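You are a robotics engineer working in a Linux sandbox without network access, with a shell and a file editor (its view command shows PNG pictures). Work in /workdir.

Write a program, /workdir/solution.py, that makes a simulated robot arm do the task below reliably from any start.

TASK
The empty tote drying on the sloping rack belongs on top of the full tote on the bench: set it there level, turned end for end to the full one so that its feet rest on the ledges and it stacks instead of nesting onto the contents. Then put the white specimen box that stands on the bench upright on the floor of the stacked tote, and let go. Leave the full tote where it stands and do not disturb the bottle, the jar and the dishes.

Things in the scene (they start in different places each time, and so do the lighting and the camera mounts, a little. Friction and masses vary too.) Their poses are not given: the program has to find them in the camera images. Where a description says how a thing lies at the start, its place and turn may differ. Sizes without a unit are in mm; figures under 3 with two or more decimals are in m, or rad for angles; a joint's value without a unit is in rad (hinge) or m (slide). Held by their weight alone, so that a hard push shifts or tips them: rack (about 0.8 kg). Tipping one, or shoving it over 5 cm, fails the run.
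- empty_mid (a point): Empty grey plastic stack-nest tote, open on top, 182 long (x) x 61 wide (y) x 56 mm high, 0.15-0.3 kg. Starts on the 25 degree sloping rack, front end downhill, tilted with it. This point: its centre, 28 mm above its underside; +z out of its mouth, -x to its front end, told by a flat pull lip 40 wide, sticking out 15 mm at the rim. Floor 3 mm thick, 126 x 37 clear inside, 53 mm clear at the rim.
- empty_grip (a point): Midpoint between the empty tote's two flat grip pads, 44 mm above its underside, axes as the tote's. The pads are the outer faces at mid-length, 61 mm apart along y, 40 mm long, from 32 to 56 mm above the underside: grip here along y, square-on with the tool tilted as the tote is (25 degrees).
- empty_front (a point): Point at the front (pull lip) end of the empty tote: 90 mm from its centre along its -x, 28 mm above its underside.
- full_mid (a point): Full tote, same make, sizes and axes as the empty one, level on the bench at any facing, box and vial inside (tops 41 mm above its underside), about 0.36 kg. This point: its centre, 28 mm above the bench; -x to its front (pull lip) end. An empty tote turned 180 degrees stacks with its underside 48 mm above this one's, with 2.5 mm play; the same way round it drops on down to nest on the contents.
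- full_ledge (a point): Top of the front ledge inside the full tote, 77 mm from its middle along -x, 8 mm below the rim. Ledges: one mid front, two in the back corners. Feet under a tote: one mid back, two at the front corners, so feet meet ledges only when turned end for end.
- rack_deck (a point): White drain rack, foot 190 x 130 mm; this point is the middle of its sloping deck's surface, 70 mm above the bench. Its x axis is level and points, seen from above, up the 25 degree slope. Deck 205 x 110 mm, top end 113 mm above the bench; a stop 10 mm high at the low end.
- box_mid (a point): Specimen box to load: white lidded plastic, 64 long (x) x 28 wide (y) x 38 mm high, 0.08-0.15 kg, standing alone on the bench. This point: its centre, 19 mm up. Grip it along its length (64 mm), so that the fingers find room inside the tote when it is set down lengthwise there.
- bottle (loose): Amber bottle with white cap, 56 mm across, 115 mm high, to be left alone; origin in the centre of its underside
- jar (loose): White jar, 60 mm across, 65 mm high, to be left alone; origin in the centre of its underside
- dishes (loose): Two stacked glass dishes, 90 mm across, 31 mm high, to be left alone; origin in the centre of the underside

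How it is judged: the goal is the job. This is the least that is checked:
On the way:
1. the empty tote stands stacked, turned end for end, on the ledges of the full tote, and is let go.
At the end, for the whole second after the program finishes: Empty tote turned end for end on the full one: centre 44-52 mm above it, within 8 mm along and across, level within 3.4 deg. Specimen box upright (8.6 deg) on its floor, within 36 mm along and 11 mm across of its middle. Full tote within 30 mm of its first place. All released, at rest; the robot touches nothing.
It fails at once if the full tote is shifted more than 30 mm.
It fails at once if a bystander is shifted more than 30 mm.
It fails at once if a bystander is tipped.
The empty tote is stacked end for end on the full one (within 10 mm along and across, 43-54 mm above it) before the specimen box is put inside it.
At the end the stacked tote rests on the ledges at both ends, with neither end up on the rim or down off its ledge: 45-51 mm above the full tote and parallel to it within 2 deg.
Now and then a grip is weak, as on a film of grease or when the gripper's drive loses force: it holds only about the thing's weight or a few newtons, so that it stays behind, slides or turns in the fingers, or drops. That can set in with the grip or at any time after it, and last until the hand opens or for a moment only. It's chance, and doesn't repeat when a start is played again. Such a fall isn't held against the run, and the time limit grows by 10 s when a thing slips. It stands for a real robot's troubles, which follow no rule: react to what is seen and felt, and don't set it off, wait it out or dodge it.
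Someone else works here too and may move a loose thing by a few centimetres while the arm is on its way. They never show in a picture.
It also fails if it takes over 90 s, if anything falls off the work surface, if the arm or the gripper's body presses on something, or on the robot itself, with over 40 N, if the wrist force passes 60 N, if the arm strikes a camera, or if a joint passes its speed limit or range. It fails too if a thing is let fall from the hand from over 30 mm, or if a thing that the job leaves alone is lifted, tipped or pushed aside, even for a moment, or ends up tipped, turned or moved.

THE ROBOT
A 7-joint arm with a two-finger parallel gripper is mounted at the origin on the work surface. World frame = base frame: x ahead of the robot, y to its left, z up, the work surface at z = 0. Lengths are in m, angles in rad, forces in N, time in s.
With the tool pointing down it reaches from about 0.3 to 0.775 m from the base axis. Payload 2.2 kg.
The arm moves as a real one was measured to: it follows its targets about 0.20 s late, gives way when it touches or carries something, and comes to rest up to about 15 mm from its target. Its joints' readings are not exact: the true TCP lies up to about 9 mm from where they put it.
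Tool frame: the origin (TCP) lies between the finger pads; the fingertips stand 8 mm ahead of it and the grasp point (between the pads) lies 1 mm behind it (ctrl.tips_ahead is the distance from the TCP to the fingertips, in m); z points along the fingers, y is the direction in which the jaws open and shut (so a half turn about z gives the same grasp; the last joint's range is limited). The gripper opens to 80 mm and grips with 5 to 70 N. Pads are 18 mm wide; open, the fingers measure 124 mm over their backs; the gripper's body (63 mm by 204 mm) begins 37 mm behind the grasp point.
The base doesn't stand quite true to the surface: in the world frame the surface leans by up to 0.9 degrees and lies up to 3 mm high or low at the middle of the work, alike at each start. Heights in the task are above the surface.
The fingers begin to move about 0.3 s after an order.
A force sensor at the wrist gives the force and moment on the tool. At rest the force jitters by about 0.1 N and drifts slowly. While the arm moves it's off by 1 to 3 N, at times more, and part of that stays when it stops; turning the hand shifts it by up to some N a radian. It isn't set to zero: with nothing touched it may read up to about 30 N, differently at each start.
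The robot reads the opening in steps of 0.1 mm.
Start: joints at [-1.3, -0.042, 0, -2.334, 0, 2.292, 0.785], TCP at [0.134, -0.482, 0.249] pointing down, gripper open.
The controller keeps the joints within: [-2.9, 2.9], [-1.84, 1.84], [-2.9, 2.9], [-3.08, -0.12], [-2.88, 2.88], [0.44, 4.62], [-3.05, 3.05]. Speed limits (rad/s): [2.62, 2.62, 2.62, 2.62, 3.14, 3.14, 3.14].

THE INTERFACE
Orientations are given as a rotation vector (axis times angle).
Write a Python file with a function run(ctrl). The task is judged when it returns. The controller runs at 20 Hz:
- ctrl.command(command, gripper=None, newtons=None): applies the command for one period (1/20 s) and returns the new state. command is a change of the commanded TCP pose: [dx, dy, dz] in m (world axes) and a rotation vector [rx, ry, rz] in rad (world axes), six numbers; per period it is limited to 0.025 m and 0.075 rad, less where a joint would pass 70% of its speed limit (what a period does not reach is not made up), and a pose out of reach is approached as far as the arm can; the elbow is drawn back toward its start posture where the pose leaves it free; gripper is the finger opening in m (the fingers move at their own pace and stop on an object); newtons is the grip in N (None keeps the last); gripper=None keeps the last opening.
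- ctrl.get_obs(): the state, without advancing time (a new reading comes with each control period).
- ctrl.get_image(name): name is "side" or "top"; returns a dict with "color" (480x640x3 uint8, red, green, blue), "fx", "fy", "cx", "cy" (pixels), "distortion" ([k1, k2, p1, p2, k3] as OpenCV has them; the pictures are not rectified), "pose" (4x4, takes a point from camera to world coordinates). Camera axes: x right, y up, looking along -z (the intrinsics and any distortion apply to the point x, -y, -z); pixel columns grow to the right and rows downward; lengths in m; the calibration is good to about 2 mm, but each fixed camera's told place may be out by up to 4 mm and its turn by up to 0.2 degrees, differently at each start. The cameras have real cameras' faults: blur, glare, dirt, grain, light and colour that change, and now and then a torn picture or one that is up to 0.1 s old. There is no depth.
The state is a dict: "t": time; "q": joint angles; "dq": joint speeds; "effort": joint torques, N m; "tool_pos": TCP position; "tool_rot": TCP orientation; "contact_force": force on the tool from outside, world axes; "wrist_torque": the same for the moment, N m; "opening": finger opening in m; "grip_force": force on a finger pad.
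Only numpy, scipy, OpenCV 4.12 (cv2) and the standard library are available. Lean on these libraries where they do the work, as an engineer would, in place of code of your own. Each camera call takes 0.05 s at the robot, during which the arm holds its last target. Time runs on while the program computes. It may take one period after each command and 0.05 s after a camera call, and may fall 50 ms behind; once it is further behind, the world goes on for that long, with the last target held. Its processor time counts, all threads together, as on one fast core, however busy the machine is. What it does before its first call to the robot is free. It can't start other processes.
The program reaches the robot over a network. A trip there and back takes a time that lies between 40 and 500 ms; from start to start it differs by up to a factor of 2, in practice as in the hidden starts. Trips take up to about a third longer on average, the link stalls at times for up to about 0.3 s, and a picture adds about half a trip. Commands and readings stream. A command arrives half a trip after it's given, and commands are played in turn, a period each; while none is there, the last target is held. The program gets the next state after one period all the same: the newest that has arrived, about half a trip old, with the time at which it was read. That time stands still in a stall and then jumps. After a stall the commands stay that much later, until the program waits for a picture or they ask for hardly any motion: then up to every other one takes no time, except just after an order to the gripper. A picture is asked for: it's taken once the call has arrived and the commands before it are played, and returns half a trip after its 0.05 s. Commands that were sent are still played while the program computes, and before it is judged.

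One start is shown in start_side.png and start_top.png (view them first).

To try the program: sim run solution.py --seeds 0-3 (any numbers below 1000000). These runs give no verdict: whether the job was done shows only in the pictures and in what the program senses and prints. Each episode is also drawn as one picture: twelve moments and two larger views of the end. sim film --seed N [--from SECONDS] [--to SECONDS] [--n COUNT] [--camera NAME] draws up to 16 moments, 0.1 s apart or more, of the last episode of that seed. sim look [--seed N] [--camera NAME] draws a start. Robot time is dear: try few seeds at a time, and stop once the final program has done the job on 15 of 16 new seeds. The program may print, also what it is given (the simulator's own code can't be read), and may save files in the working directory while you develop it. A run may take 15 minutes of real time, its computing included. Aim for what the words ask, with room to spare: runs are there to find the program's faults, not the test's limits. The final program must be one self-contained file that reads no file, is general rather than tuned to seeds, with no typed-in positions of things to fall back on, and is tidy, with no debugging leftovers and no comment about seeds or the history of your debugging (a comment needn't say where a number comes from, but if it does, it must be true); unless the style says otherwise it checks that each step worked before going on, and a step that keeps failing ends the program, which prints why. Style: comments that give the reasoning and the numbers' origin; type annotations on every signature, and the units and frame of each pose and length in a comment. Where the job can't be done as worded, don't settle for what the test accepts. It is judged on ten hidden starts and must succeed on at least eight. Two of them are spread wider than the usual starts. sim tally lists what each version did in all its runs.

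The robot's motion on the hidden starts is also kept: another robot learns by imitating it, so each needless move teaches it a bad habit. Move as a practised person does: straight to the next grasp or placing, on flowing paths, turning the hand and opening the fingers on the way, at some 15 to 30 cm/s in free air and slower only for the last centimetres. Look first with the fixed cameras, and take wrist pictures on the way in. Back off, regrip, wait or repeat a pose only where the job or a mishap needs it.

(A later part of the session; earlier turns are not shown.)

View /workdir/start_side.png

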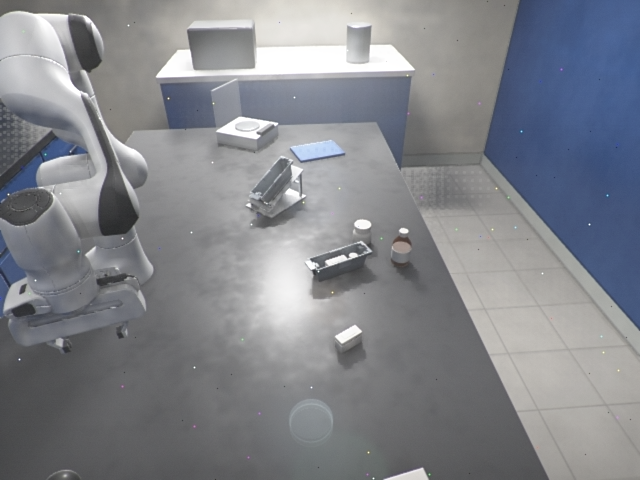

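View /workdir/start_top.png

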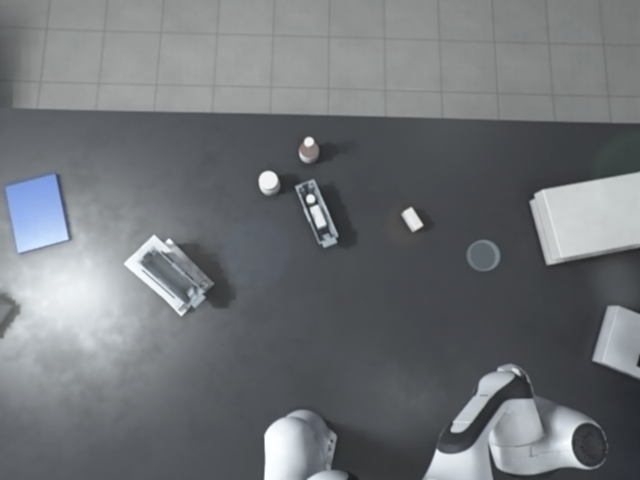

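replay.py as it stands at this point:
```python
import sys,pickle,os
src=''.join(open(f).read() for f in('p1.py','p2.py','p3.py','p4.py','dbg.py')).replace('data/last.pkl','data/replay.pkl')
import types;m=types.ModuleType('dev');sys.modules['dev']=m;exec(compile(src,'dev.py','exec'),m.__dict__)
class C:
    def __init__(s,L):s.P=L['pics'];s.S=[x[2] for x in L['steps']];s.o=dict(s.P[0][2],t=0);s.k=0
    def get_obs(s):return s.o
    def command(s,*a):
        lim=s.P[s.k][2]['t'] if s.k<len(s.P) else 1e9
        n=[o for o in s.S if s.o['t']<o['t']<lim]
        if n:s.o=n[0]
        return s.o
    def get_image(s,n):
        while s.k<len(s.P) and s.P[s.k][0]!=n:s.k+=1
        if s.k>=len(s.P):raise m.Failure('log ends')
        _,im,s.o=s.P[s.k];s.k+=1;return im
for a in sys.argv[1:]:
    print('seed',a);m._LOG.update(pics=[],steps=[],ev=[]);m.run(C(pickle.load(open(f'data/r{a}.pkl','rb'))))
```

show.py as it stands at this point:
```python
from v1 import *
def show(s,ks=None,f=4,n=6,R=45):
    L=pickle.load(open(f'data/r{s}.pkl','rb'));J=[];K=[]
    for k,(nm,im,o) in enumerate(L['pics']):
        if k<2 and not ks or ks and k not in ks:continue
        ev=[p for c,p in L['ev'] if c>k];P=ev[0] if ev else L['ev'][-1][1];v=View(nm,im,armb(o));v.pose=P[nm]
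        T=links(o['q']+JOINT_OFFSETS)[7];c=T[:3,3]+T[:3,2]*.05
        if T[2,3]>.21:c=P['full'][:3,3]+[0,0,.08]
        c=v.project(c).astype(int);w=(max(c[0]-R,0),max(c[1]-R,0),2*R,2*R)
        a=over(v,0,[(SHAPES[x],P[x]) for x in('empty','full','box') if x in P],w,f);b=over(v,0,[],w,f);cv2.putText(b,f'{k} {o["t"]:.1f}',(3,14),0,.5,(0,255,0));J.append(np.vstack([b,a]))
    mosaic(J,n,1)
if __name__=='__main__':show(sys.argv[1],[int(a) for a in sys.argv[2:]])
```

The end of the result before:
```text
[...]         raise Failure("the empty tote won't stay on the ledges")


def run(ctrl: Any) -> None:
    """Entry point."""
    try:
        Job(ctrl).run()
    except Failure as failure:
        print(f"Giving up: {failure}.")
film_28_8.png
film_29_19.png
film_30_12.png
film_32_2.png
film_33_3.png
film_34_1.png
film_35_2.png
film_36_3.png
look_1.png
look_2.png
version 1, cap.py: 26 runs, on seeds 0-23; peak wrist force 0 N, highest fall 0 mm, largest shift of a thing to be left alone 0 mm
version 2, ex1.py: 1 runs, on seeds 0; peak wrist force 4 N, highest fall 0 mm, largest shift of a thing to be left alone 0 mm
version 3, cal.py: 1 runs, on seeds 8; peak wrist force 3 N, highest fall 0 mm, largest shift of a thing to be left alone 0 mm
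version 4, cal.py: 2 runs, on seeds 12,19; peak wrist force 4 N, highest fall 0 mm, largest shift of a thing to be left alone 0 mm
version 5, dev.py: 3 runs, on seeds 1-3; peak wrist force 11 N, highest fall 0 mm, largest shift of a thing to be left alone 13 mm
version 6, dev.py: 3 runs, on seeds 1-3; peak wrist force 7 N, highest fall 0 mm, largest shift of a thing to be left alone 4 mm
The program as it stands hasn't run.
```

```bash
cd /workdir; sed -n 270,400p p1.py
```

View /workdir/pics/film_34_1.png

```bash
cd /workdir; export OPENBLAS_NUM_THREADS=1; python3 replay.py 1; python3 show.py 1; cat tl.py v1.py
```

```text
        """The grey levels in a window."""
        left, top, width, height = window
        return self.grey[top:top + height, left:left + width]

    def draw(self, bodies: Sequence[Body], window: Window, fine: int) -> tuple[Array, Array, Array, Array]:
        """Draw bodies at fine samples a pixel.  Returns patch number (0: background) and inverse depth (1/m) for
        each sample, then body number and rough brightness for each patch.

        This is a scanline z-buffer because OpenCV's polygon fill has no depth, and fattens the thin rims."""
        width, height = window[2] * fine, window[3] * fine
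        lens = [[fine, 0, fine * (.5 - window[0]) - .5], [0, fine, fine * (.5 - window[1]) - .5], [0, 0, 1]] @ self.lens
        to_camera, unproject = np.linalg.inv(self.pose), np.linalg.inv(lens)
        owners, tones, buffer = [-1], [0.3], np.zeros(width * height, np.int64)
        for number, (shape, frame) in enumerate(bodies):
            seen = to_camera @ frame
            corners = apply(seen, shape.bounds) @ lens.T
            corners = corners[:, :2] / corners[:, 2:]
            if (corners.max(0) < 0).any() or (corners.min(0) > (width, height)).any():
                continue
            normals = shape.planes[:, :3] @ seen[:3, :3].T
            distances = shape.planes[:, 3] - normals @ seen[:3, 3]
            front = np.flatnonzero(distances > 1e-3)
            ramps = -normals[front] @ unproject / distances[front, None]  # inverse depth is linear in the pixels
            x, y, z = (apply(seen, shape.faces[front]) @ lens.T).transpose(2, 0, 1)
            x, y = x / z, y / z
            face, row = integers_between(y.min(1), y.max(1), height)
            crosses = np.diff(y[face] <= row[:, None])
            crossing = x[face, :-1] + (row[:, None] - y[face, :-1]) * (np.diff(x) / (np.diff(y) + 1e-12))[face]
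            run, column = integers_between(np.where(crosses, crossing, width).min(1),
                                           np.where(crosses, crossing, 0).max(1), width)
            nearness = (ramps[face, 1] * row + ramps[face, 2])[run] + ramps[face, 0][run] * column
            patch = (len(owners) + shape.patches[front[face]])[run]
            np.maximum.at(buffer, (row * width)[run] + column, (nearness * 1e6).astype(np.int64) * 1024 + patch)
            shade = np.zeros(shape.patches.max() + 1)  # lit from above
            shade[shape.patches] = shape.tones * (0.55 + 0.45 * np.maximum(shape.planes[:, :3] @ frame[2, :3], 0))
            owners += [number] * len(shade)
            tones += list(shade)
        buffer = buffer.reshape(height, width)
        return buffer % 1024, (buffer // 1024).astype(np.float32) / 1e6, np.array(owners), np.array(tones)

    def visible(self, body: Body, others: Sequence[Body]) -> float:
        """Share of a body that neither the others nor the arm hide."""
        window = self.window(apply(body[1], body[0].corners), 1)
        patches, _, owners, _ = self.draw([body, *others, *self.arm], window, 1)
        return (owners[patches] == 0).sum() / max((self.draw([body], window, 1)[0] > 0).sum(), 1)

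    def search(self, shape: Shape, frames: Sequence[Array], reach: float, peaks: int) -> list[tuple[float, Array]]:
        """Slide a shape from each world pose up to reach (m) over the bench; (likeness, world pose), best first."""
        centre = apply(frames[0], shape.centre)
        radius = np.linalg.norm(shape.corners - shape.centre, axis=1).max()
        area = self.window(centre + block((-reach, reach), (-reach, reach), (0, 0)),
                           int(radius * self.lens[0, 0] / np.linalg.norm(centre - self.pose[:3, 3])) + 8)
        channels = 3 if self.name == "top" else 2  # from the side, glare makes the bench lighter or darker
        picture = features(self.cut(area), 4)[..., :channels] * (self.draw(self.arm, area, 1)[0] == 0)[..., None]
        picture = cv2.pyrDown(picture)  # half size is close enough for the fit that follows
        layers, energy, found = cv2.split(picture), cv2.integral(np.square(picture).sum(2), sdepth=cv2.CV_64F), []
        for frame in frames:
            window = self.window(apply(frame, shape.corners), 4)
            if window[2] > area[2] or window[3] > area[3]:
                continue
            patches, _, _, tones = self.draw([(shape, frame)], window, 2)
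            template = cv2.pyrDown(features(shrink(tones[patches], window), 0.03)[..., :channels])
            rows, columns = template.shape[:2]  # normalised correlation; OpenCV is quicker one channel at a time
            under = energy[rows:] - energy[:-rows]
            likeness = sum(cv2.matchTemplate(*pair, cv2.TM_CCORR) for pair in zip(layers, cv2.split(template)))
            likeness /= np.linalg.norm(template) * np.sqrt(under[:, columns:] - under[:, :-columns] + 1)
            centre = apply(frame, shape.centre)
            for _ in range(peaks):
                _, best, _, at = cv2.minMaxLoc(likeness)
                cv2.circle(likeness, at, 3, -1, -1)
                shift = self.on_level(self.project(centre) + 2 * np.array(at) + area[:2] - window[:2], centre) - centre
                found.append((best, pose(shift) @ frame))
        return sorted(found, key=lambda item: -item[0])

    def match(self, body: Body, others: Sequence[Body], sigma: float) -> Match:
        """Compare a body, drawn among the others, with the picture blurred by sigma (pixels).

        The light is unknown, so each patch gets the brightness that fits best.  Differences of neighbouring pixels
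        are compared, not grey levels, so that soft shadows and glare count for little."""
        shape, frame = body
        window = left, top, width, height = self.window(apply(frame, shape.corners), int(4 + 2 * sigma))
        fine, softness = 3, np.hypot(sigma, self.softness)
        patches, nearness, owners, _ = self.draw([body, *others, *self.arm], window, fine)
        owner = owners[patches]
        hidden = shrink(owner > len(others), window)
        own = cv2.dilate(np.where(owner == 0, nearness, 0)[1::fine, 1::fine], np.ones((2 * int(sigma + 1.5) + 1,) * 2))
        covered = cv2.dilate(np.where(owner > 0, nearness, 0)[1::fine, 1::fine], np.ones((3, 3))) > own * 1.005
        usable = (own > 0) & (blur(hidden, sigma + 0.5) < 0.05) & ~(covered & (shrink(owner == 0, window) == 0))
        usable[(0, -1), :] = usable[:, (0, -1)] = False
        at = np.flatnonzero(usable)
        if len(at) < 60:
            return Match(np.zeros((6, 6)), np.zeros(6), 0.0, 0)

        def steps(flat: Array) -> Array:
            return np.concatenate([flat[at + 1] - flat[at - 1], flat[at + width] - flat[at - width]])

        # How much of each pixel every patch covers.  Large surfaces round the body take their shading from the picture.
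        used = np.flatnonzero(np.bincount(patches.ravel()))
        pixel = (np.arange(height * fine) // fine * width)[:, None] + np.arange(width * fine) // fine
        cover = np.bincount((pixel * len(used) + np.searchsorted(used, np.arange(len(owners)))[patches]).ravel(),
                            minlength=height * width * len(used)).reshape(height, width, -1)
        cover = cover[..., owners[used] <= len(others)].astype(np.float32) / fine ** 2
        used, grey = used[owners[used] <= len(others)], self.cut(window)
        for k in np.flatnonzero((owners[used] != 0) & (cover.sum((0, 1)) > 150)):
            pure = cv2.erode((cover[..., k] > 0.99).astype(np.float32), np.ones((3, 3)))
            shading = ((blur(grey * pure, 2) + 0.02 * blur(grey * pure, 6) + 1e-5 * grey.mean())
                       / (blur(pure, 2) + 0.02 * blur(pure, 6) + 1e-5))
            cover[..., k] *= shading / grey.mean()
        cover = blur(cover, softness).reshape(height * width, -1)
        basis, wanted = steps(cover), steps(blur(grey, sigma).ravel())
        weights, ridge = np.ones_like(wanted), 0.01 * np.eye(len(used))
        for _ in range(3):  # Cauchy weights discount dirt, hot pixels and clutter
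            weighted = basis.T * weights
            normal = weighted @ basis + ridge
            levels = np.linalg.solve(normal, weighted @ wanted + 0.01 * grey.mean()).astype(np.float32)
            residual = wanted - basis @ levels
            noise = 1.5 * np.median(np.abs(residual)) + 0.5
            weights = 1 / (1 + (residual / (2.4 * noise)) ** 2)

        # How the drawing changes with the body's twist, less what other brightnesses could do as well.
        drawing = (cover @ levels).reshape(height, width)
        gy, gx = np.gradient(drawing)
        rays = np.c_[at % width + left, at // width + top, np.ones(len(at))] @ np.linalg.inv(self.lens).T
        depth = 1 / own.ravel()[at, None]
        lever = apply(self.pose, rays * depth) - frame[:3, 3]
        change = 0
        for axis, slope in enumerate((gx, gy)):
            flow = self.lens[axis, axis] / depth * (self.pose[:3, axis] - rays[:, axis, None] * self.pose[:3, 2])
            change = change - steps(slope.ravel())[:, None] * np.tile(np.c_[flow, np.cross(lever, flow)], (2, 1))
        change -= basis @ np.linalg.solve(normal, weighted @ change)
        weighted = change.T * weights / (noise ** 2 * 4 * np.pi * softness ** 2)  # blurred pixels share their noise
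```

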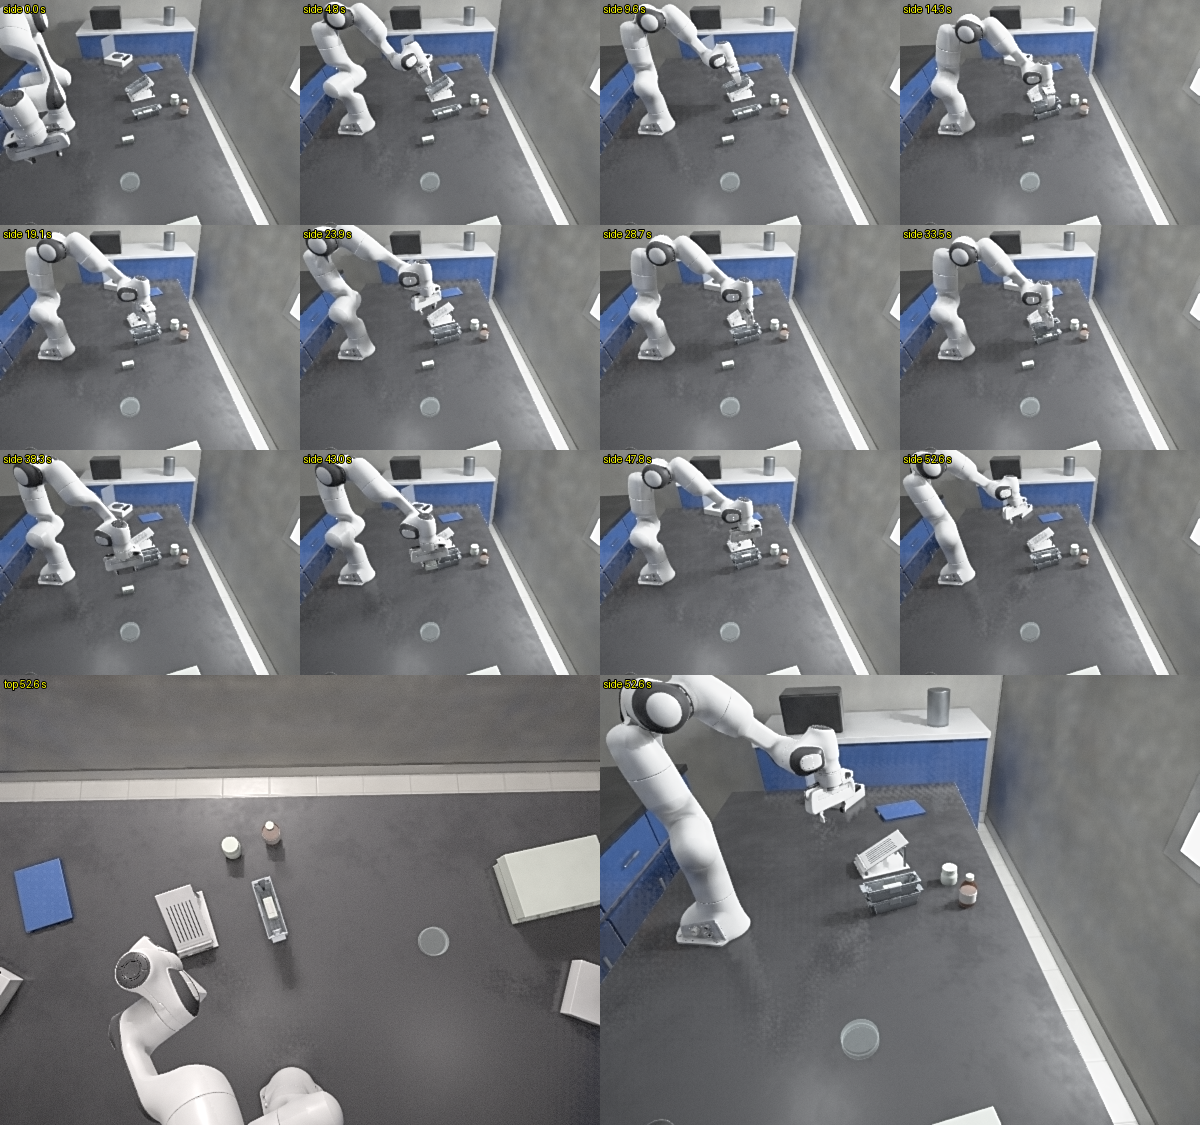

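```text
seed 1
      5.8 follow empty stayed side 0.69/1409 [0. 0. 0. 0. 0. 0.]
      refine ['side'] empty [ 0.1 -0.   0.   0.8 -0.4  0.9]
      7.8 pick empty True [1.3 1.7 0.5 2.7 0.9 3.5] 0.06075 [ 0.4  0.4  0.  -2.3 -1.1  3.1  2. ]
      refine ['top'] empty [-0.3 -0.2 -0.   1.  -6.3  1.5]
      10.9 follow empty stayed side 0.53/1222 [0. 0. 0. 0. 0. 0.]
      10.9 follow full stayed side 0.45/1673 [0. 0. 0. 0. 0. 0.]
      refine ['side'] empty [ 0.3 -0.  -0.4 -1.   1.7 -0.7] full [ 0.2  0.1 -0.   0.   0.1 -1. ]
 14.4 s  the tote stands on the rim: feeling for the ledges
      17.3 insert True [ 0.9 -4.9  2.1  2.2 -3.4 -1.5] [ 1.4 -8.  -6.2] lag 0.44 [ 1.2  2.3  1.3  6.3 -3.6 -0.5]
 17.8 s  tote set down
      refine ['top', 'side'] empty [-1.8  0.2 -0.1 -1.5 -0.4  7.1]
      stacked False [-3.4 -3.9 -0.1 -1.5  0.1  5.7] top 0.39/1954 side 0.24/869
      refine ['top', 'side'] empty [-0.1 -0.  -0.  -0.8 -0.1 -1.9]
      stacked False [-3.6 -3.9 -0.1 -2.3  0.2  3.8] top 0.41/1951 side 0.24/869
      21.7 pick box False [-2.6  2.7 -3.3  3.9  1.3 -0.1] 0.080055 [-0.3  0.1 -0.1 -2.5  0.   2.7 -1.4]
 21.7 s  the tote is not down on the ledges
 21.7 s  looking for the empty again
      refine ['top', 'side'] empty [-0.1  0.6 -0.3  6.7  1.7 -0.4]
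      24.4 follow full stayed top 0.86/342 side 0.46/1211 [0. 0. 0. 0. 0. 0.]
      refine ['top', 'side'] full [ 0.1  0.1  0.   0.   0.  -1.9]
      28.8 follow empty stayed side 0.61/1459 [0. 0. 0. 0. 0. 0.]
      refine ['side'] empty [0.  0.  0.2 2.9 0.3 0.8]
      30.9 pick empty True [ 1.9 -1.   0.1 -1.4  0.9  3.1] 0.06102 [ 0.   0.4  0.1 -2.2  0.   2.6 -2.6]
      refine ['top'] empty [0. 0. 0. 0. 0. 0.]
      32.4 follow empty stayed side 0.32/1234 [0. 0. 0. 0. 0. 0.]
      32.4 follow full stayed side 0.55/1732 [0. 0. 0. 0. 0. 0.]
      refine ['side'] empty [  0.2   0.5   2.1 -12.6  -7.4  14.1] full [ 0.1 -0.2  0.   0.   0.1 -1.5]
      35.1 insert True [ 0.1  0.  -0.7 -5.2  0.5  0.5] [-1.3 -8.9 -3.3] lag 0.44 [ 1.9 -0.3 -0.2  1.2 -8.2 -4.3]
 35.6 s  tote set down
      refine ['top', 'side'] empty [-0.8 -0.  -0.2 -1.   0.2 -8. ]
      stacked True [-1.1  0.  -0.2 -0.9  0.4 -7.5] top 0.51/1950 side 0.73/882
      38.9 follow box stayed top 0.00/0 side 0.72/639 [0. 0. 0. 0. 0. 0.]
      refine ['top', 'side'] box [-0.   0.1  0.   0.  -0.   0.9]
      41.4 pick box True [ 1.4 -1.1  1.  -1.5 -0.8 -1.1] 0.06372 [-0.3  0.4 -0.1 -2.5  0.1  2.9 -1.5]
      44.3 follow box stayed side 0.61/373 [0. 0. 0. 0. 0. 0.]
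      44.3 follow empty stayed side 0.65/1755 [0. 0. 0. 0. 0. 0.]
      refine ['side'] empty [-0.2 -0.1 -0.   0.2  0.9 -1.3]
      46.3 set_down True [-1.8  0.5  0.9]
      48.1 follow box moved side 0.91/139 [ 7.5 56.   0.4  0.2 -0.7 92.8]
 48.1 s  the box has moved
      refine ['side'] box [ 0.4  1.5  0.  -0.1 -0.3 28.7]
 48.1 s  looking for the box again
      refine ['top', 'side'] box [-0.1 -0.1  0.1 -4.7 -2.1 -0.2]
 50.6 s  done: the totes are stacked and the box stands inside
from v1 import *
from plot import plot
L=pickle.load(open(f'data/r{sys.argv[1]}.pkl','rb'));O=sorted([s[2] for s in L['steps']]+[p[2] for p in L['pics']],key=lambda o:o['t'])
t=np.array([o['t'] for o in O]);T=np.arange(0,t[-1],.05);f=lambda a:np.interp(T,t,a);P=np.array([f([o['tool_pos'][i] for o in O]) for i in range(3)])
F=np.array([f([o['contact_force'][i]-O[0]['contact_force'][i] for o in O]) for i in range(3)])
plot([[np.linalg.norm(np.gradient(P,.05,axis=1),axis=0),(T%5<.05)*.05],[P[2]],[f([o['q'][6] for o in O])],list(F),[f([o['opening'] for o in O])]]);print([round(p[2]['t'],1) for p in L['pics']])
from sol import *
import pickle,time,sys
from vis1 import mosaic
np.set_printoptions(suppress=True,linewidth=200,precision=2)
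def armb(o):
    F=links(o['q']+JOINT_OFFSETS);return [(s,F[k]) for k,s in ARM_SHAPES]+[(FINGER,F[7]@t@pose((0,o['opening']/2,0))) for t in(np.eye(4),END_FOR_END)]
def over(v,im,bodies,win,f=3):
    ids=v.draw(bodies,win,f)[0];g=cv2.resize(v.cut(win),None,fx=f,fy=f,interpolation=cv2.INTER_CUBIC).clip(0,255);g=cv2.cvtColor((255*(g/255)**.667).astype(np.uint8),cv2.COLOR_GRAY2BGR)
    e=(ids!=np.roll(ids,1,0))|(ids!=np.roll(ids,1,1));g[e]=g[e]*.5+np.array([0,0,127]);return g

def start(s):
    d=pickle.load(open(f'data/s{s}.pkl','rb'));S=Scene();V=[S.adopt(View(n,i,armb(d['obs']))) for n,i in d['im'][:2]];t=time.time();r=S.survey(*V);return S,V,r,time.time()-t
def one(s):
    S,V,r,t=start(s)
    sc=np.array([[v.match((SHAPES[n],S.poses[n]),S.bodies(n),.8).score if n in S.poses else -1 for n in SHAPES] for v in V])
    return f'{s} {r} {t:.2f} {sc.ravel()} {(np.linalg.inv(S.poses["rack"]@TOTE_ON_RACK)@S.poses["empty"])[:3,3]*1e3}',over(V[0],0,S.bodies(),(110,130,410,220),2)[:,:,:],S
if __name__=='__main__':
    from multiprocessing import Pool
    with Pool(4) as p:R=p.map(one,range(24))
    for r in R:print(r[0])
    pickle.dump([r[2] for r in R],open('data/scenes.pkl','wb'));mosaic([r[1] for r in R],4,.65)
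```

View /workdir/z.png

```bash
cd /workdir; cat > st.py <<'E'
from v1 import *
L=pickle.load(open(f'data/r{sys.argv[1]}.pkl','rb'));a,b=map(float,sys.argv[2:4]);k=int(sys.argv[4]) if len(sys.argv)>4 else 2
S=[s for s in L['steps'] if a<=s[2]['t']<=b];g0=S[-1][0] if len(sys.argv)>5 else S[0][0];F0=S[0][2]['contact_force'];M0=S[0][2]['wrist_torque']
for g,tr,o in S[::k]:
    T=links(o['q']+JOINT_OFFSETS)[7];print('%.2f'%o['t'],np.round((g-g0)[:3]*1e3,1),np.round(between(tool_pose(g0),T)*1e3,1),np.round(o['contact_force']-F0,1),np.round(o['wrist_torque']-M0,2),round(o['opening']*1e3,1))
E
python3 st.py 1 11 18.5 3
```

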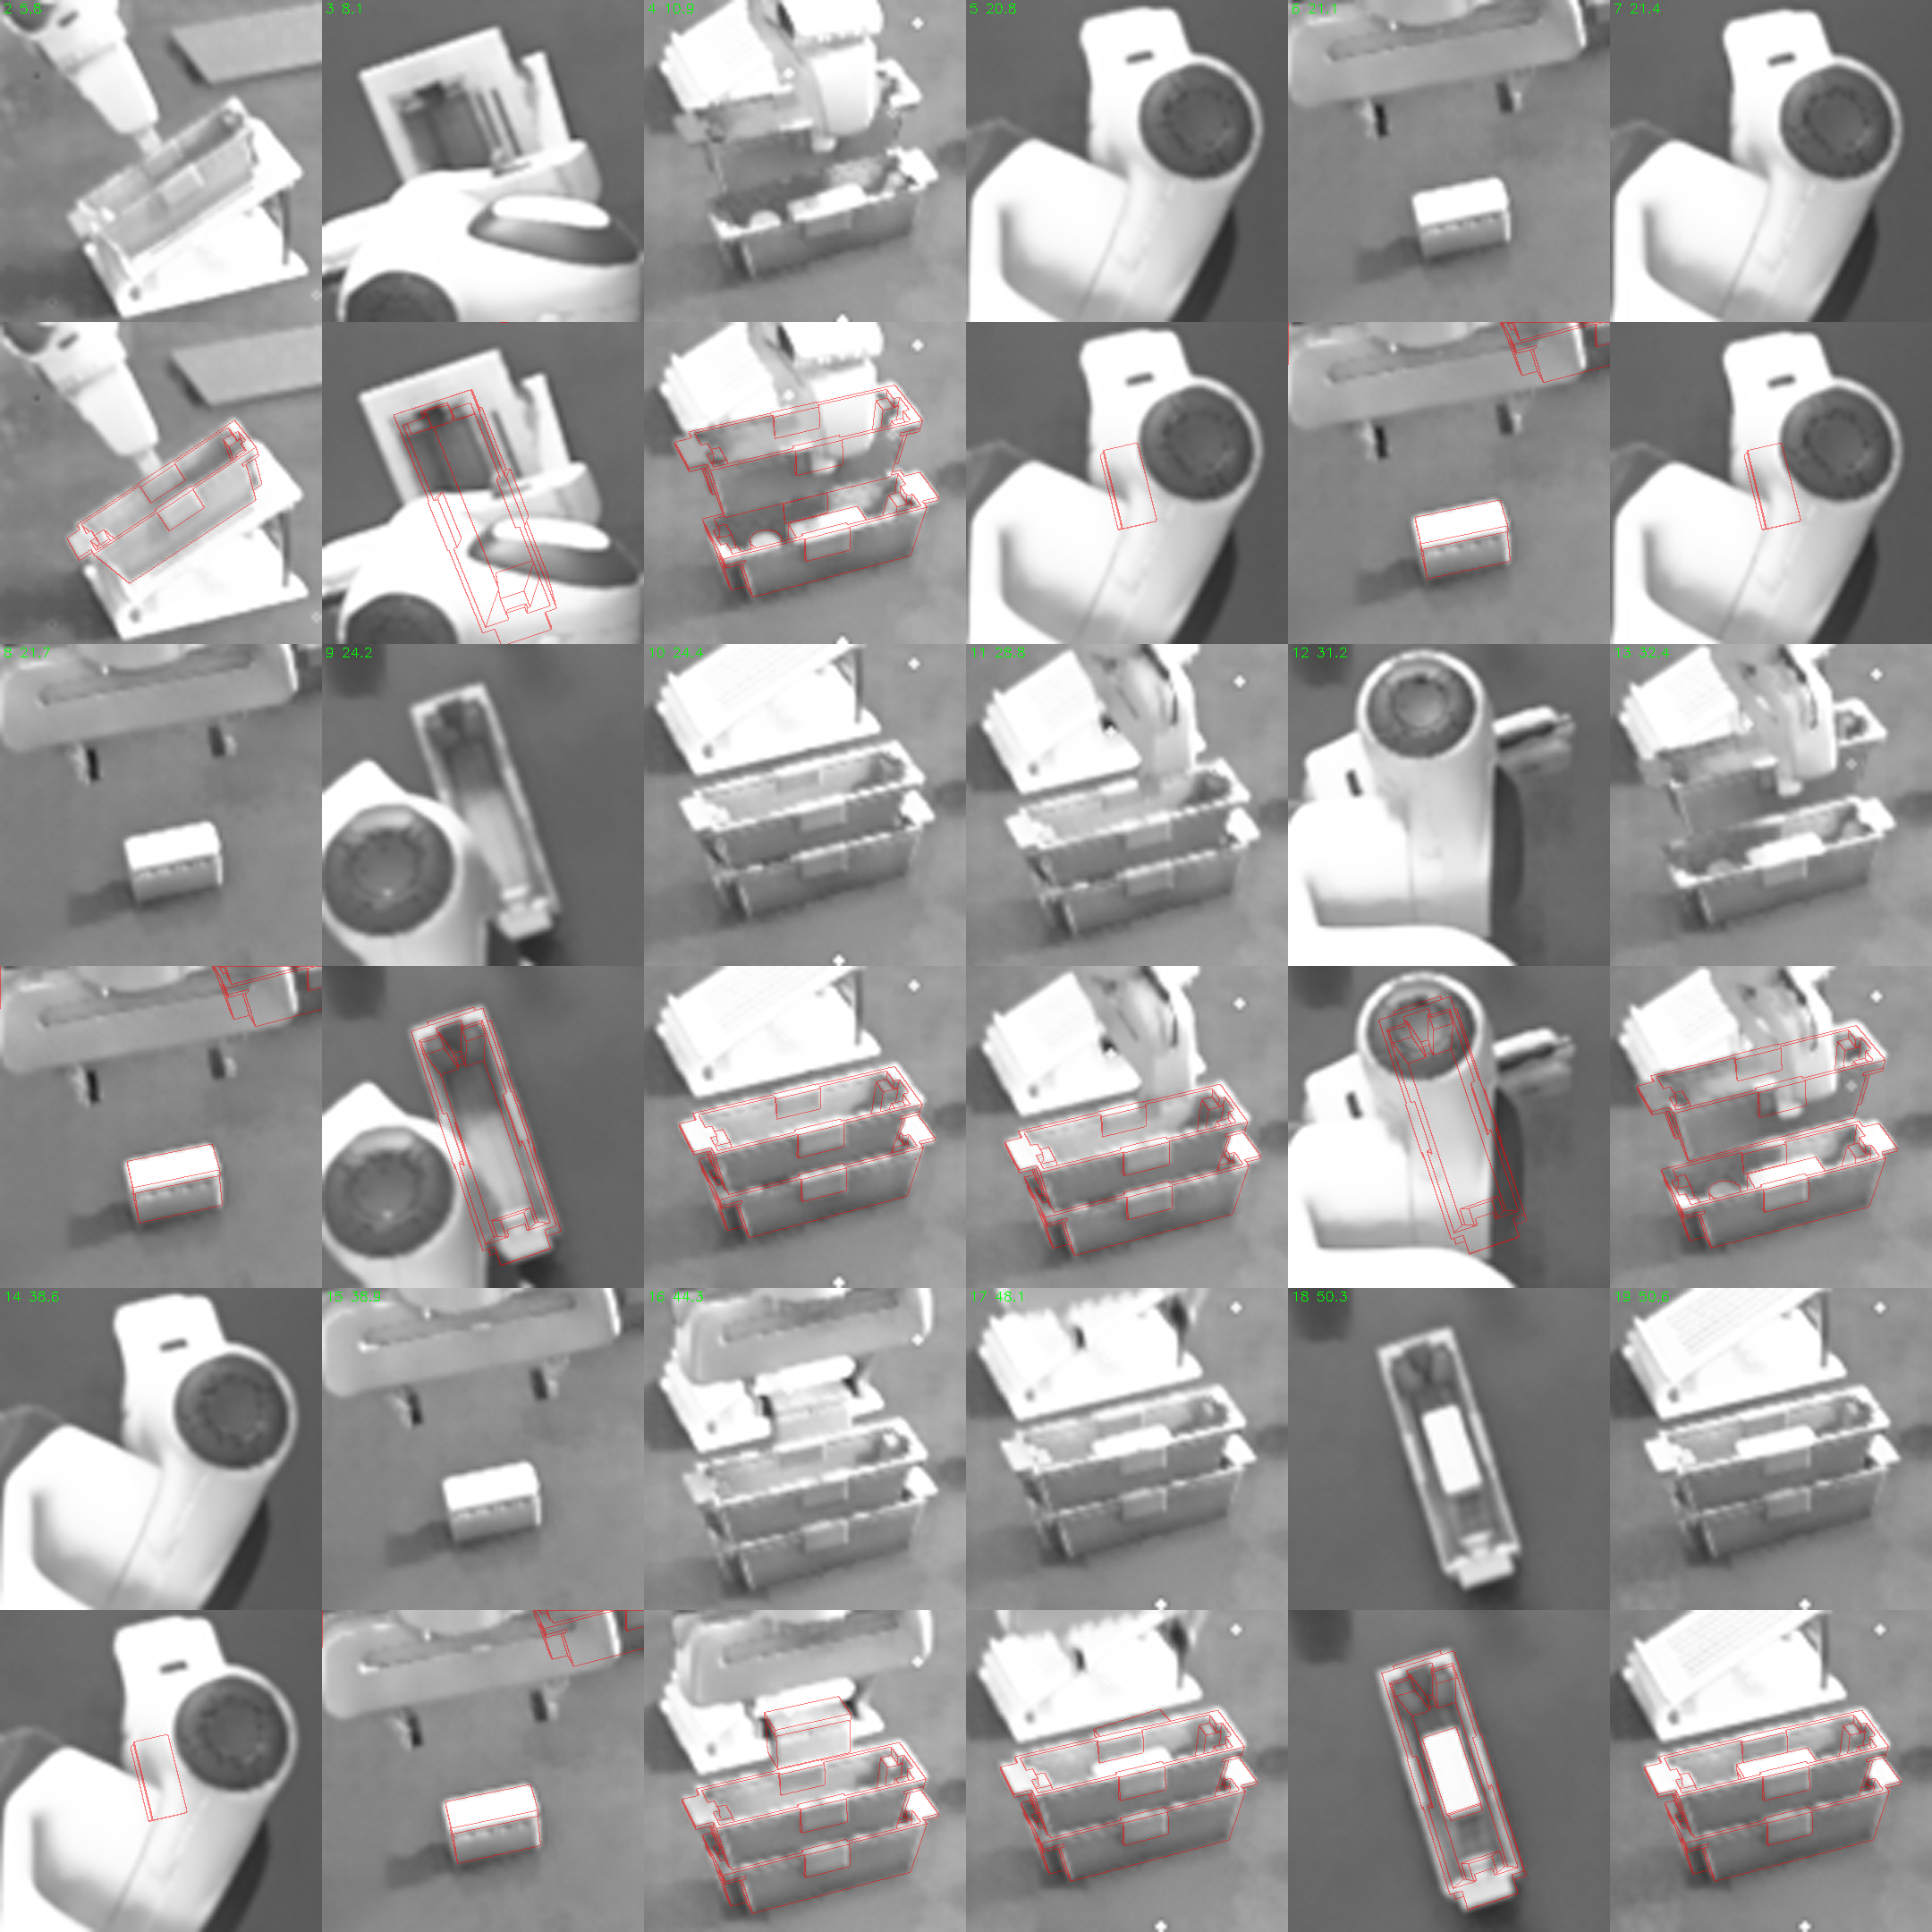

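```text
11.57 [0. 0. 0.] [-3.8  2.9 -3.1  0.5  2.6  2.2] [0. 0. 0.] [0. 0. 0.] 60.8
11.72 [-0.   0.  -4.4] [-3.8  2.9 -3.1  0.5  2.6  2.2] [-0.1 -0.1  0. ] [-0.01  0.01 -0.  ] 60.8
11.88 [ -0.1   0.1 -12.4] [-3.7  2.9 -3.   0.6  2.3  2.2] [-0.5  0.1 -0. ] [ 0.    0.02 -0.  ] 60.8
12.02 [ -0.1   0.1 -15.7] [-1.8  2.  -2.2  0.8 -0.5  2.7] [ 0.7 -0.1  0.3] [ 0.03  0.   -0.  ] 60.8
12.18 [ -0.1   0.1 -18.6] [-0.7 -1.6 -5.8  2.1  1.3  0.4] [-0.6  0.2  0.3] [-0.02  0.01  0.  ] 60.8
12.32 [ -0.1   0.1 -23.2] [ -0.3  -4.  -11.7   2.9   3.2  -1.4] [ 0.2 -0.5 -0.3] [-0.03  0.01  0.  ] 60.8
12.47 [ -0.1   0.1 -28.5] [  0.2  -4.2 -15.5   2.8   3.7  -1.9] [-0.5  0.2  0.6] [-0.01 -0.    0.01] 60.8
12.62 [ -0.1   0.1 -30.2] [  0.4  -2.4 -18.9   2.7   2.5  -0.7] [-0.   0.   0.7] [-0.03  0.01  0.01] 60.8
12.78 [ -0.1   0.1 -30.2] [  0.5   2.1 -23.5   2.8  -0.6   1.3] [-0.7 -0.   0.7] [0.02 0.01 0.01] 60.8
12.93 [ -0.1   0.1 -35.5] [  0.3   4.  -27.2   2.8  -3.    2.1] [0.2 0.2 0. ] [0.01 0.01 0.01] 60.8
13.07 [ -0.1   0.1 -40.5] [  0.2   4.  -27.6   2.9  -4.7   1.7] [-0.3  0.4  0.3] [-0.    0.03  0.01] 60.8
13.21 [ -0.1   0.1 -44.3] [  0.1   3.6 -29.1   2.5  -4.3   1.1] [-0.2  0.1  1.2] [-0.01  0.01  0.  ] 60.8
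13.37 [ -0.1   0.1 -46.1] [  0.    3.6 -33.4   2.3  -3.5   1.1] [ 0.1 -0.2  3.4] [-0.11 -0.12  0.04] 60.8
13.53 [ -0.1   0.1 -46.5] [  1.4   3.7 -33.5   2.6  -6.9   1.1] [-1.6 -0.   6.1] [0.08 0.3  0.03] 60.8
13.67 [ -0.1   0.1 -46.5] [  1.7   3.8 -33.5   2.7  -8.    1.1] [-1.6 -0.   6.8] [0.09 0.37 0.04] 60.8
13.81 [ -0.1   0.1 -46.5] [  1.7   3.8 -33.5   2.7  -8.3   1.1] [-1.9  0.   6.8] [0.1  0.38 0.04] 60.8
13.97 [ -0.1   0.1 -46.5] [  1.7   3.8 -33.5   2.7  -8.3   1.1] [-1.6 -0.1  6.9] [0.1  0.39 0.03] 60.8
14.12 [ -0.1   0.1 -46.5] [  1.7   3.8 -33.5   2.7  -8.3   1.1] [-1.7  0.2  6.8] [0.1  0.39 0.04] 60.8
14.27 [ -0.1   0.1 -46.5] [  1.7   3.8 -33.5   2.7  -8.3   1.1] [-1.8  0.   6.8] [0.1  0.39 0.03] 60.8
14.43 [ -0.1   0.1 -46.5] [  1.7   3.8 -33.5   2.7  -8.3   1.1] [-1.7  0.   6.7] [0.1  0.38 0.03] 60.8
14.57 [  0.8   0.3 -39.5] [  1.7   3.8 -33.5   2.7  -8.3   1.1] [-1.8  0.1  6.8] [0.11 0.39 0.03] 60.8
14.70 [  1.9   1.4 -39.5] [  1.7   3.8 -33.5   2.7  -8.3   1.1] [-1.7  0.1  6.5] [0.09 0.39 0.04] 60.8
14.87 [  2.    2.9 -39.5] [  2.2   3.8 -33.4   2.7  -8.    1.1] [-1.  0.  2.] [0.01 0.1  0.01] 60.8
15.03 [  1.    3.6 -39.5] [  3.7   4.5 -33.4   2.7  -7.4   1.9] [-0.6 -0.9  2.1] [-0.04  0.04  0.01] 60.8
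15.18 [ -0.3   4.  -39.5] [  4.3   5.9 -33.4   2.8  -7.9   4. ] [-0.6 -0.5  1.5] [-0.05  0.01 -0.  ] 60.8
15.32 [ -1.7   3.8 -39.5] [  4.3   7.  -33.4   3.  -10.3   4.4] [-0.2 -0.2  1.9] [-0.11  0.04  0.01] 60.8
15.47 [ -3.    3.2 -39.5] [  3.8   7.5 -33.4   3.1 -11.8   4.4] [ 0.2 -0.5  2.3] [-0.06  0.02  0.  ] 60.8
15.61 [ -4.1   2.2 -39.5] [  3.    7.7 -33.4   3.2 -12.2   4.6] [0.1 0.1 2. ] [ 0.03  0.01 -0.  ] 60.8
15.77 [ -4.7   0.7 -39.5] [  1.7   7.5 -33.4   3.1 -12.5   4.6] [0.1 0.7 1.7] [ 0.06  0.04 -0.01] 60.8
15.93 [ -4.9  -0.9 -39.5] [  0.5   5.9 -33.4   3.1 -12.    3.3] [-0.2  0.9  2.3] [ 0.13  0.08 -0.01] 60.8
16.07 [ -4.4  -2.6 -39.5] [ -0.4   2.7 -33.4   3.1 -11.3   0.4] [-0.7 -0.   1.9] [ 0.13  0.09 -0.02] 60.8
16.23 [ -3.4  -4.  -39.5] [ -1.   -0.7 -33.5   3.6 -10.9  -1.9] [-0.8  0.7  2.4] [ 0.13  0.09 -0.02] 60.8
16.38 [ -1.9  -5.1 -39.5] [ -1.   -2.7 -33.5   3.7 -10.7  -2.8] [-0.5  0.1  1. ] [ 0.02  0.07 -0.  ] 60.8
16.52 [ -0.   -5.6 -39.5] [ -1.5  -4.2 -35.1   3.3  -6.5  -3.2] [-1.   0.  -0.2] [0.   0.05 0.02] 60.8
16.64 [  0.5  -5.5 -39.8] [ -1.1  -5.3 -36.7   3.1  -3.8  -3.4] [-0.2  0.1  0.2] [-0.01  0.03  0.  ] 60.8
16.82 [ -0.4  -5.1 -42.5] [  0.7  -6.4 -37.2   3.   -3.1  -3.5] [-0.7  0.2 -0.1] [-0.01  0.01  0.  ] 60.8
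16.98 [ -1.4  -4.7 -45.2] [  2.2  -6.7 -37.2   3.1  -3.8  -3.6] [-1.1  0.1  0. ] [-0.   0.1  0. ] 60.8
17.12 [ -1.5  -4.7 -45.5] [  2.   -6.4 -38.1   3.2  -4.4  -3.2] [-0.4  0.2  0.3] [-0.02 -0.    0.01] 60.8
17.26 [ -1.5  -4.7 -45.5] [  0.8  -4.9 -40.4   3.2  -5.1  -1.9] [-0.7 -0.4 -0.3] [-0.01  0.02  0.  ] 60.8
17.41 [ -1.5  -4.7 -45.5] [  0.7  -3.7 -41.3   3.3  -7.6  -1.4] [-0.5 -0.3  1.2] [-0.1   0.03 -0.01] 60.8
17.52 [ -1.5  -4.7 -45.5] [  0.7  -3.7 -41.3   3.3  -7.6  -1.4] [-0.2 -0.2  1.3] [-0.07  0.04 -0.  ] 60.8
17.73 [ -1.5  -4.7 -45.5] [  0.7  -3.7 -41.4   3.3  -7.7  -1.4] [-0.8 -0.   3.7] [-0.06  0.11 -0.  ] 60.8
17.85 [ -1.5  -4.7 -45.4] [  0.2  -3.7 -42.2   3.2  -6.3  -1.4] [0.2 0.4 2. ] [0.01 0.04 0.01] 68.4
18.02 [ -1.5  -4.7 -38.5] [ -0.3  -3.8 -43.9   3.   -4.6  -1.4] [-0.4  0.2  1.6] [0.   0.03 0.  ] 79.5
18.15 [ -1.3  -4.8 -16.7] [ -0.4  -3.8 -44.3   3.   -4.3  -1.4] [-0.4 -0.   1.5] [-0.01  0.04 -0.  ] 79.9
18.31 [-1.3 -5.3 12.3] [ -0.2  -3.7 -43.5   3.1  -5.2  -1.4] [-0.1  0.1  0.8] [-0.01  0.03 -0.  ] 80.1
18.46 [ -3.9 -10.9  32.1] [  0.1  -3.6 -33.9   3.2  -3.8  -0.9] [-0.5 -0.2  0.7] [-0.01  0.03 -0.01] 80.1
```

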